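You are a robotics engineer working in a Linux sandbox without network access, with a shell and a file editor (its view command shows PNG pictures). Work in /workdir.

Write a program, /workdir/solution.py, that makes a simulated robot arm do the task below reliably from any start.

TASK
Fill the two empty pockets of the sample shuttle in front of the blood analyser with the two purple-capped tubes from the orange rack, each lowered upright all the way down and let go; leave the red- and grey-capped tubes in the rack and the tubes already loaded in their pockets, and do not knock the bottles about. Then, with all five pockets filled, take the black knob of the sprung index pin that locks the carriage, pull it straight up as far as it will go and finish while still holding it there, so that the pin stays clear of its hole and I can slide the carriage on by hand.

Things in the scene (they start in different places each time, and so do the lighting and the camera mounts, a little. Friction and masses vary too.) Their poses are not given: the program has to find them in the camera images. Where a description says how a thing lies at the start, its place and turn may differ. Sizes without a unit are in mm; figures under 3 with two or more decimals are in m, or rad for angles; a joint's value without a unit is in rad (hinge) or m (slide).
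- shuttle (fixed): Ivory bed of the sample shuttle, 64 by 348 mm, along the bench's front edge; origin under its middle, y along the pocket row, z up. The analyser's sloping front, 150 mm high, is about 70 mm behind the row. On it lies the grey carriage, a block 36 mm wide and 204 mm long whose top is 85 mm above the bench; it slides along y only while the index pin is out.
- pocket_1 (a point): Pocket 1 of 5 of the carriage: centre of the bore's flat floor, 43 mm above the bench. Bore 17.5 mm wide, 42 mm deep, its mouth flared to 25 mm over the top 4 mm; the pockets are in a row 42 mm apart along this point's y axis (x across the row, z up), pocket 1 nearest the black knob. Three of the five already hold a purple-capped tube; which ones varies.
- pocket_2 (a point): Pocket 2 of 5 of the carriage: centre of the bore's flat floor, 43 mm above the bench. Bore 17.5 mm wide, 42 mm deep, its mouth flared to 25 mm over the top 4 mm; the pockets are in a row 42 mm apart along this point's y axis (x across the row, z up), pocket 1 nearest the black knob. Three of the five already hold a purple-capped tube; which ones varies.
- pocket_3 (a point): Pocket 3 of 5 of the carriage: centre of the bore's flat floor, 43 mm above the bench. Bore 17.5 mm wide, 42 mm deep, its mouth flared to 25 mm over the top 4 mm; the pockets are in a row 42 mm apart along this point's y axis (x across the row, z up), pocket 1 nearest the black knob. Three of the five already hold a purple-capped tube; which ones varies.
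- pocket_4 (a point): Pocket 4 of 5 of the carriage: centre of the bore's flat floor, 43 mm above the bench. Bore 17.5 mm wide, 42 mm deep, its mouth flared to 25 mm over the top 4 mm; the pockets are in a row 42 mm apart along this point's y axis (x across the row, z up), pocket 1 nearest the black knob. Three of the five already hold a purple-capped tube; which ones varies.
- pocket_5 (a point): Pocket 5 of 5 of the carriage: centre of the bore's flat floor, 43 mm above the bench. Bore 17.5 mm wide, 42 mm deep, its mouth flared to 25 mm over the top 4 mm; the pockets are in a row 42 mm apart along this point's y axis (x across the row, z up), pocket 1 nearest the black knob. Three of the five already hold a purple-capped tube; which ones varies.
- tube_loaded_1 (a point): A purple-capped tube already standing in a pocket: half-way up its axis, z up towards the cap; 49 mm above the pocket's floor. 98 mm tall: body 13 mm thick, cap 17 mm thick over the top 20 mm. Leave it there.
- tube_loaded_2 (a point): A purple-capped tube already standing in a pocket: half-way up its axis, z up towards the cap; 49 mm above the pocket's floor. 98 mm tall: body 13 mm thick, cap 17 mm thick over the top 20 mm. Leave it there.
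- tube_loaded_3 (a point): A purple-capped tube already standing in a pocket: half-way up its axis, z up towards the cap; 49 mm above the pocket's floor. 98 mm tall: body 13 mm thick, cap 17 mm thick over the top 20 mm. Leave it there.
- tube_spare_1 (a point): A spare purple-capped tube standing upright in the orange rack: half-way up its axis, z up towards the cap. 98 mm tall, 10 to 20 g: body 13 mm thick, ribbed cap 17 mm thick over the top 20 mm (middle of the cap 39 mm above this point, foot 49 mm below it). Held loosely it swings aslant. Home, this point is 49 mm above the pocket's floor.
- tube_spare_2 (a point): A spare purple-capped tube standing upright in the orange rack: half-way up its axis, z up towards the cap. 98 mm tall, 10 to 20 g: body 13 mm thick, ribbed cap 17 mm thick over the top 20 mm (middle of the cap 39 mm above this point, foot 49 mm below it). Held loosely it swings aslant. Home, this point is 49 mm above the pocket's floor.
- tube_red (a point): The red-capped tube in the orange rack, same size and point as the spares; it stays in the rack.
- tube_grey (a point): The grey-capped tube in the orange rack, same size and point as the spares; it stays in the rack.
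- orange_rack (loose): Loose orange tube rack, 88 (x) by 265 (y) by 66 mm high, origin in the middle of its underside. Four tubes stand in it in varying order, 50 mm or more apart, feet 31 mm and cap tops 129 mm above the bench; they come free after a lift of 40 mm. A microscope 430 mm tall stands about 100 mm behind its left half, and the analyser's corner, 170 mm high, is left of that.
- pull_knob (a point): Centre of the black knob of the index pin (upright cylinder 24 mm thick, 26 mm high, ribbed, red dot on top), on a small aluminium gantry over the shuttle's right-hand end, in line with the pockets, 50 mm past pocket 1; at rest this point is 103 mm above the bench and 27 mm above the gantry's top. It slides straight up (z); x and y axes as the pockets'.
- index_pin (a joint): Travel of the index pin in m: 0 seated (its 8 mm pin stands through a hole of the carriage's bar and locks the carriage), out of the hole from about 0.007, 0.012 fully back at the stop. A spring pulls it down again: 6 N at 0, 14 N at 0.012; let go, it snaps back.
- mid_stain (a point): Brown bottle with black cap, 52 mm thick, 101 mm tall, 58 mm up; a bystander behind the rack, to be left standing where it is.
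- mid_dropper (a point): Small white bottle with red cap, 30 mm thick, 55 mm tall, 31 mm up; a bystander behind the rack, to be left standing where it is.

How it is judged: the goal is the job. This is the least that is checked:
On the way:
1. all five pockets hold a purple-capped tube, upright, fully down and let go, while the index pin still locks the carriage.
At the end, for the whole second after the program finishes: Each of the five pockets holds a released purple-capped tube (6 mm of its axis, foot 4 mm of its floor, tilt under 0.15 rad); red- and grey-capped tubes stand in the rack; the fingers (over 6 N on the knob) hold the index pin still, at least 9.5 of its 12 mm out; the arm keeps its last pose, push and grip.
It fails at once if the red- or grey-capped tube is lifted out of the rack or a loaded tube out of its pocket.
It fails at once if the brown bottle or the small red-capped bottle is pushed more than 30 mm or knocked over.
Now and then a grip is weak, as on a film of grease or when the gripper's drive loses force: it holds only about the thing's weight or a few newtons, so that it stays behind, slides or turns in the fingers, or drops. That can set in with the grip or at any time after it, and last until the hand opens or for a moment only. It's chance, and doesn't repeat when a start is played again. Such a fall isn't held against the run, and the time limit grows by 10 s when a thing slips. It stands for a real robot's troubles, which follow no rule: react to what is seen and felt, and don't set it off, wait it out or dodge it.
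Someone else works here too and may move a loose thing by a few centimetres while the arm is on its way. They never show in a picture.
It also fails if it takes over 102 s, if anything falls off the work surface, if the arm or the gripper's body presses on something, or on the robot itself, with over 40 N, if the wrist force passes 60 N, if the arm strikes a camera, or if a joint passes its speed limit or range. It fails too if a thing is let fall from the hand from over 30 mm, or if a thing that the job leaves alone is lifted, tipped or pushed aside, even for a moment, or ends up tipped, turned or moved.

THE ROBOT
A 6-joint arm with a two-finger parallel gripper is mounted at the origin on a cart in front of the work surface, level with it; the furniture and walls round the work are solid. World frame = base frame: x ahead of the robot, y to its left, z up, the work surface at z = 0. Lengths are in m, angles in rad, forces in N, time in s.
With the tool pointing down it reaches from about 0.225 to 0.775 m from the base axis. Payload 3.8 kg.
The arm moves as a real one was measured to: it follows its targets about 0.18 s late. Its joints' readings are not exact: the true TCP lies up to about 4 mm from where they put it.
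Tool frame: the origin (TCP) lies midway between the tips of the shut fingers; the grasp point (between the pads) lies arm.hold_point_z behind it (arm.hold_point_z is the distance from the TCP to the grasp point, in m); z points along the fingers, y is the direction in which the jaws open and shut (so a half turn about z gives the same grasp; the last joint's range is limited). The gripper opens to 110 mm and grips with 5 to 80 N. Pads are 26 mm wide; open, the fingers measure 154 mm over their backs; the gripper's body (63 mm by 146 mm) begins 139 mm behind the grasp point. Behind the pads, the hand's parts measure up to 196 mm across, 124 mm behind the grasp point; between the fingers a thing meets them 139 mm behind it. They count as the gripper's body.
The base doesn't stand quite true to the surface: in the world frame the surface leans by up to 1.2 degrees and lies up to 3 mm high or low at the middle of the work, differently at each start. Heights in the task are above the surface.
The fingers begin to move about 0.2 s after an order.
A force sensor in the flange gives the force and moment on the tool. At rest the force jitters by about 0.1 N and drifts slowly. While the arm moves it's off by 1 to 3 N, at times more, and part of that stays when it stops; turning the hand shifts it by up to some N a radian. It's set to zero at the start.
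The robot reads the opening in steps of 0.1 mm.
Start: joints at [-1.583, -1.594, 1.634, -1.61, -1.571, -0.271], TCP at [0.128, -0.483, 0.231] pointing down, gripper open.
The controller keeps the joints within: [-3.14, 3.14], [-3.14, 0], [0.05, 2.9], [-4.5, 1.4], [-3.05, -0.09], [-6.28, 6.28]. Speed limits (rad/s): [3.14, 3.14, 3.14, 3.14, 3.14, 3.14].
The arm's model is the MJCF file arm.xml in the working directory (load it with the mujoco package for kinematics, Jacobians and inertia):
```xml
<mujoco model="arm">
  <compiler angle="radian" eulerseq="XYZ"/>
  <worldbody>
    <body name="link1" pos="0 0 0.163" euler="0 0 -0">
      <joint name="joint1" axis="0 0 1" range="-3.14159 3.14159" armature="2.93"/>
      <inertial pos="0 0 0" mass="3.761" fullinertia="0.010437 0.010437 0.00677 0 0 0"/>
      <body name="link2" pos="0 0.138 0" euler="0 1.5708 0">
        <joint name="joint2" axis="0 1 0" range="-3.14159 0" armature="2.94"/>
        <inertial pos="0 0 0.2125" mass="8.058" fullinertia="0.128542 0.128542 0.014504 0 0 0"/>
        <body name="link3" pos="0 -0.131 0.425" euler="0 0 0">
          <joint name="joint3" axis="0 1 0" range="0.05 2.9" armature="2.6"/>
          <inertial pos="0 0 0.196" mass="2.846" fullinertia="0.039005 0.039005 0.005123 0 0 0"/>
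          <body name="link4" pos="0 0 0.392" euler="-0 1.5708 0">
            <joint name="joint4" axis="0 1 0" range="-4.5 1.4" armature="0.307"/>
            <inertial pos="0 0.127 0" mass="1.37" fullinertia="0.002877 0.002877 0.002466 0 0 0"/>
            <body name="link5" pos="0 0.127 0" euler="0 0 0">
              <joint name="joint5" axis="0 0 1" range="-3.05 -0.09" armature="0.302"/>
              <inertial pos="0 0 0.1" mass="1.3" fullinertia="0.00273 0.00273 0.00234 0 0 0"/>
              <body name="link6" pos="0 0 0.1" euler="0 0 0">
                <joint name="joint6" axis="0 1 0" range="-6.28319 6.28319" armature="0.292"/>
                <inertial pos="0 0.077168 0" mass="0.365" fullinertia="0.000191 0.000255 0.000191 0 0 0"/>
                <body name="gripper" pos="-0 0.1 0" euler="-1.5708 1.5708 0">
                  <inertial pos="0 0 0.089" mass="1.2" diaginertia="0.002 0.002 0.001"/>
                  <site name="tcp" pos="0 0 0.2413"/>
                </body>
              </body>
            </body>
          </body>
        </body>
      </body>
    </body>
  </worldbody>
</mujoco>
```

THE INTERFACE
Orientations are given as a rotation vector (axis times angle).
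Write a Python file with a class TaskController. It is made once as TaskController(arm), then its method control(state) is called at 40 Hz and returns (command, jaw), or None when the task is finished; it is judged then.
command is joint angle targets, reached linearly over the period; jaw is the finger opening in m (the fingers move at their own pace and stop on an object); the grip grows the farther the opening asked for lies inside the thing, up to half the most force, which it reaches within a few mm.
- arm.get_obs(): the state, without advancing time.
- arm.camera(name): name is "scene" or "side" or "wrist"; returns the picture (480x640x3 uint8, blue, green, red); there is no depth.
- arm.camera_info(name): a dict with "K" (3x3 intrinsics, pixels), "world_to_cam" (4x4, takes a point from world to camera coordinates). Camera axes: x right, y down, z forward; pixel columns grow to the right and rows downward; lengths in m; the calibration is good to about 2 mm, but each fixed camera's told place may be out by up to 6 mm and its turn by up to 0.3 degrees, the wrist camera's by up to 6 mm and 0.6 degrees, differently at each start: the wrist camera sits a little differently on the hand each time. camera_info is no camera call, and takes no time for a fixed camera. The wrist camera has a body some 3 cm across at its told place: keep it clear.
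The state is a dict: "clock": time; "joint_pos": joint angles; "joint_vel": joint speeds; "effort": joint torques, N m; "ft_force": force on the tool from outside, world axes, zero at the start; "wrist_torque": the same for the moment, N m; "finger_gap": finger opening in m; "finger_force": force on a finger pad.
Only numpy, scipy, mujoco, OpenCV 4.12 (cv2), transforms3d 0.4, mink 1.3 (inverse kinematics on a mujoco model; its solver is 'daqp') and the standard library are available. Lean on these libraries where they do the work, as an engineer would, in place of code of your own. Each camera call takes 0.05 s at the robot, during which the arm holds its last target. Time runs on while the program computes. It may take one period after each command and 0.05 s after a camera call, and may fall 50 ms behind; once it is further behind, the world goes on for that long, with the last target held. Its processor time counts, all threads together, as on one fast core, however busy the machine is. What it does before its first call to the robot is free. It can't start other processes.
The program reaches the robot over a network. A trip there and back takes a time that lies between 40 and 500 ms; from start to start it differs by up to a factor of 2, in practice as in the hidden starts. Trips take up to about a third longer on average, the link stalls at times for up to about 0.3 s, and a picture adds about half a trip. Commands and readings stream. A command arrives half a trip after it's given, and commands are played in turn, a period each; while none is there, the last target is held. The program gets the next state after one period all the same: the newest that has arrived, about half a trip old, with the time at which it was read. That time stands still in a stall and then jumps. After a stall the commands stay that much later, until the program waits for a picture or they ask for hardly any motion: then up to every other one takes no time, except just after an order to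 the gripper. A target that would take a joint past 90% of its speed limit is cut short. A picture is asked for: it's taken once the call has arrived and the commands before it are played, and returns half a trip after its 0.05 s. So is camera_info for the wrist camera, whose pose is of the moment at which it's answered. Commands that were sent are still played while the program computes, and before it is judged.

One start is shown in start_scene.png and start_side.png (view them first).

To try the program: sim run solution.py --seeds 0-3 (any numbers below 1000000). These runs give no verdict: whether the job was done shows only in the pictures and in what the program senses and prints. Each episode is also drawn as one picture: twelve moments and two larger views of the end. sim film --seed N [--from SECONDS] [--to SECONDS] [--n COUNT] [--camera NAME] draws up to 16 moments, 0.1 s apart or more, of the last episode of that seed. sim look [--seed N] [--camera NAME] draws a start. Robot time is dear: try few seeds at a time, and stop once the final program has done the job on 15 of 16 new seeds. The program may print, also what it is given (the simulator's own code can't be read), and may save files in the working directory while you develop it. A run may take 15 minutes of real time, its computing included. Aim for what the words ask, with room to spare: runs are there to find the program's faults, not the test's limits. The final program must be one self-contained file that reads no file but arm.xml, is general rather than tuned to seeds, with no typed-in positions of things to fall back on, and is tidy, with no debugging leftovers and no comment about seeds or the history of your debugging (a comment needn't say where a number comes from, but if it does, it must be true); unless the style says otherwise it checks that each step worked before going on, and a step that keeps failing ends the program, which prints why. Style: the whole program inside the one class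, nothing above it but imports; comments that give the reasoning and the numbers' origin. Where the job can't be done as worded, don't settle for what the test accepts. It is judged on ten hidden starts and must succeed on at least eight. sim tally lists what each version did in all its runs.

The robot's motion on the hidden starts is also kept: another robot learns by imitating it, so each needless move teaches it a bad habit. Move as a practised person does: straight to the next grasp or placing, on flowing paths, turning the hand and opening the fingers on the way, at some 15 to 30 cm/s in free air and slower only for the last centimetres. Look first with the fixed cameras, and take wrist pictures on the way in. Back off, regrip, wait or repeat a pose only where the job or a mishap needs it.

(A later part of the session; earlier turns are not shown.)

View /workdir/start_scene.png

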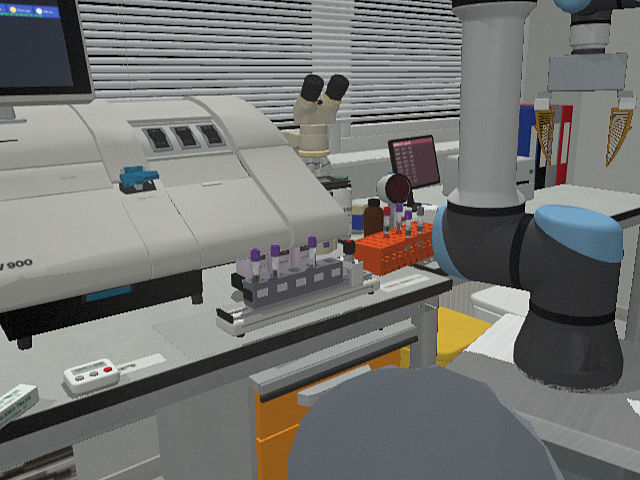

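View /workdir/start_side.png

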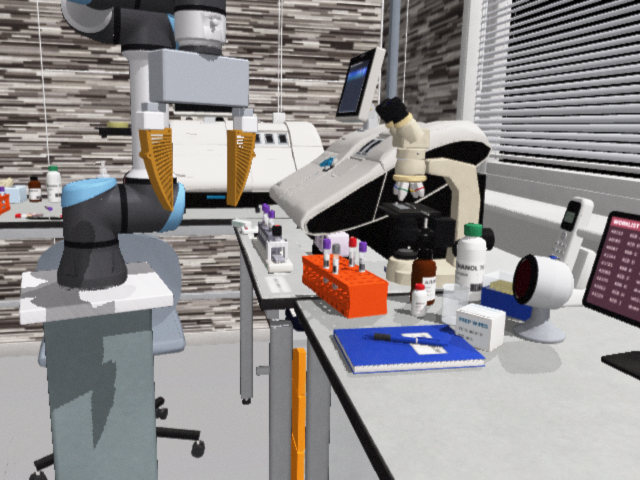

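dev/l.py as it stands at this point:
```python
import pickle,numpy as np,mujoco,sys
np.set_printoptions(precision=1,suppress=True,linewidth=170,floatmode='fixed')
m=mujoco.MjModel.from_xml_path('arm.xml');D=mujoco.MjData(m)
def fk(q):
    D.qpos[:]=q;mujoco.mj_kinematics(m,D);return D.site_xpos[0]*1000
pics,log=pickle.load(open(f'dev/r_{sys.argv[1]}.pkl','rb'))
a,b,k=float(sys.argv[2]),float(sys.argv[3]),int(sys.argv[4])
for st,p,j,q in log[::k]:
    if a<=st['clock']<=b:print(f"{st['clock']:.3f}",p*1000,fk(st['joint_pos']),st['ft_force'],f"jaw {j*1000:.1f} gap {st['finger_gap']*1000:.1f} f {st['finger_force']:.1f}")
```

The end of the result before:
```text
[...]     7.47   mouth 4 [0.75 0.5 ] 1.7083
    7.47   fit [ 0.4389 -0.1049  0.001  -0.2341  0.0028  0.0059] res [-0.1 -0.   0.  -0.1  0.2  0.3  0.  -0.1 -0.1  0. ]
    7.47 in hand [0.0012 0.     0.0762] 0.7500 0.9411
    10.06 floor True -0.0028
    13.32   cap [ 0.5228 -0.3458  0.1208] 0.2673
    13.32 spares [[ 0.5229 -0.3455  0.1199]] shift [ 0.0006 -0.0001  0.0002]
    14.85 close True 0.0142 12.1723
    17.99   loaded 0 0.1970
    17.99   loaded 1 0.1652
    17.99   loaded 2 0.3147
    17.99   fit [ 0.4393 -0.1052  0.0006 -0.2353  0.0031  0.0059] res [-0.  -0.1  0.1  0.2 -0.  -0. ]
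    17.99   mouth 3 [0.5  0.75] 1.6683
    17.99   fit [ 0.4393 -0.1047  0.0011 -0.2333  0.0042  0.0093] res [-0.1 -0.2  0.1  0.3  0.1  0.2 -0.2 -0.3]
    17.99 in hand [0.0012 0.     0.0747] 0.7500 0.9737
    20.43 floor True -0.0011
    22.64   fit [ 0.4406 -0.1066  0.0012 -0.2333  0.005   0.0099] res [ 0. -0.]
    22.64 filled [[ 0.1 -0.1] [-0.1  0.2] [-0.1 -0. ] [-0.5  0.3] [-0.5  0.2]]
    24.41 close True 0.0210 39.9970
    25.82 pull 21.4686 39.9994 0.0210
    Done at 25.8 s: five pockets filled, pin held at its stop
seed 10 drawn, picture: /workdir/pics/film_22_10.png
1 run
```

```bash
cd /workdir; python dev/l.py 3 14.8 16.2 2
cat solution.py dev/wrap.py > dev/p3.py; cat >> dev/p3.py <<'E'
B2=TaskController
class TaskController(B2):
    # drop both tubes at chosen points of the carry and photograph where they come to rest
    def run(s):
        s.solver.update(s.state["joint_pos"]);st=s.tool_pose()
        s.pos,s.rot=st[:3,3],Rotation.from_matrix(st[:3,:3]);s.survey()
        rng=np.random.default_rng(int(s.shuttle[0]*1e6));s.dropy=None
        for k in range(2):
            yield from s.pick()
            s.dropy=s.pos[1]+rng.uniform(0,.15)+.15*k;s.dropping=False
            ok=yield from s.carry(4);s.dropy=None
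            print('lost',ok,s.from_shuttle(s.lost_at))
            yield from s.wait(1.2)
            for n in('scene','side'):s.picture(n)
            yield from s.look_over(s.lost_at+[0,.03,0])
    def control(s,st):
        r=super().control(st)
        if r is not None and getattr(s,'dropy',None) is not None and s.pos[1]>s.dropy:
            s.cnt=getattr(s,'cnt',0)+1
            if s.cnt%1000<6: return r[0],.0175
        else: s.cnt=0
        return r
E
for s in 7 8 9; do sim run dev/p3.py --seeds $s | grep -e lost -e seed -e Error; cp dev/last.pkl dev/d_$s.pkl; done
python - <<'E'
import pickle,cv2,numpy as np
R=[]
for s in (7,8,9):
    pics,log=pickle.load(open(f'dev/d_{s}.pkl','rb'))
    w=[p for p in pics[3:]]
    for i,p in enumerate(w):
        if p[0]=='scene':R.append(np.hstack([cv2.resize(p[1][0][150:390,160:480],(480,360)),cv2.resize(w[i+1][1][0][150:390,180:500],(480,360)),cv2.resize(w[i+2][1][0],(480,360))]))
cv2.imwrite('pics/z.png',np.vstack(R))
E
```

View /workdir/pics/z.png

```text
14.808 [ 472.5 -363.9   98.1] [ 472.5 -363.9   98.3] [ 0.2 -1.3  0.1] jaw 13.3 gap 32.1 f 0.0
14.850 [ 472.5 -363.9   98.1] [ 472.5 -363.9   98.2] [-0.0 -1.0  0.1] jaw 13.3 gap 28.9 f 0.0
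14.908 [ 472.5 -363.9   98.1] [ 472.5 -363.9   98.1] [ 0.3 -0.9  0.1] jaw 13.3 gap 18.2 f 0.0
14.958 [ 472.5 -363.9   98.1] [ 472.5 -363.9   98.1] [ 0.4 -0.8 -0.1] jaw 13.3 gap 15.1 f 4.1
15.008 [ 472.5 -363.9   98.1] [ 472.5 -363.9   98.1] [ 0.3 -1.4 -0.0] jaw 13.3 gap 14.1 f 16.1
15.058 [ 472.5 -363.9   98.6] [ 472.5 -363.9   98.1] [ 0.4 -1.1  0.5] jaw 13.3 gap 13.8 f 21.2
15.108 [ 472.5 -363.9  100.1] [ 472.5 -363.9   98.1] [ 0.4 -0.8  0.3] jaw 13.3 gap 13.8 f 22.3
15.158 [ 472.5 -363.9  103.0] [ 472.5 -363.9   98.1] [ 0.4 -1.2  0.2] jaw 13.3 gap 13.7 f 11.3
15.208 [ 472.5 -363.9  107.6] [ 472.5 -363.9   98.1] [ 0.3 -0.9 -0.0] jaw 13.3 gap 15.3 f 2.8
15.258 [ 472.5 -363.9  113.7] [ 472.5 -363.9   98.1] [ 0.3 -1.1 -0.1] jaw 13.3 gap 16.3 f 0.7
15.308 [ 472.5 -363.9  120.9] [ 472.4 -363.8   98.3] [ 0.1 -1.0 -0.6] jaw 13.3 gap 16.3 f 0.5
15.358 [ 472.5 -363.9  129.3] [ 472.4 -363.8   98.9] [ 0.4 -1.1 -0.5] jaw 13.3 gap 16.3 f 0.5
15.408 [ 472.5 -363.9  138.9] [ 472.4 -363.8  100.3] [ 0.6 -1.0 -1.2] jaw 13.3 gap 16.3 f 0.5
15.458 [ 472.5 -363.9  149.9] [ 472.4 -363.8  102.7] [ 0.5 -1.0 -1.7] jaw 13.3 gap 16.3 f 0.5
15.508 [ 472.5 -363.9  162.2] [ 472.4 -363.8  106.5] [ 1.2 -1.0 -1.8] jaw 13.3 gap 16.3 f 0.5
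15.558 [ 472.5 -363.9  175.5] [ 472.4 -363.8  111.5] [ 1.0 -1.3 -1.6] jaw 13.3 gap 16.2 f 0.5
15.608 [ 472.4 -363.8  189.3] [ 472.4 -363.8  117.7] [ 0.6 -0.7 -2.0] jaw 13.3 gap 15.9 f 0.5
15.658 [ 472.3 -363.5  201.9] [ 472.5 -363.9  125.2] [ 1.6 -1.1 -1.0] jaw 13.3 gap 14.7 f 0.0
15.708 [ 472.2 -363.2  210.5] [ 472.5 -364.0  134.0] [ 1.5 -1.3 -1.7] jaw 13.3 gap 13.8 f 0.0
15.758 [ 472.1 -363.1  215.3] [ 472.6 -364.0  144.0] [ 0.7 -1.4 -2.1] jaw 13.3 gap 13.4 f 0.0
15.808 [ 472.1 -363.1  216.3] [ 472.7 -364.1  155.3] [ 0.6 -0.9 -2.2] jaw 13.3 gap 13.3 f 0.0
seed 7: ran (18.19 s)
    lost False [ 0.0512499  -0.21498581  0.24227918]
    lost False [ 0.03444479 -0.15371795  0.24220023]
seed 7 drawn, picture: /workdir/pics/film_23_7.png
seed 8: ran (19.23 s)
    lost False [ 0.00132353 -0.0366598   0.23564836]
    lost False [0.00096834 0.00635286 0.23585726]
seed 8 drawn, picture: /workdir/pics/film_24_8.png
seed 9: ran (12.2 s)
seed 9 drawn, picture: /workdir/pics/film_25_9.png
```

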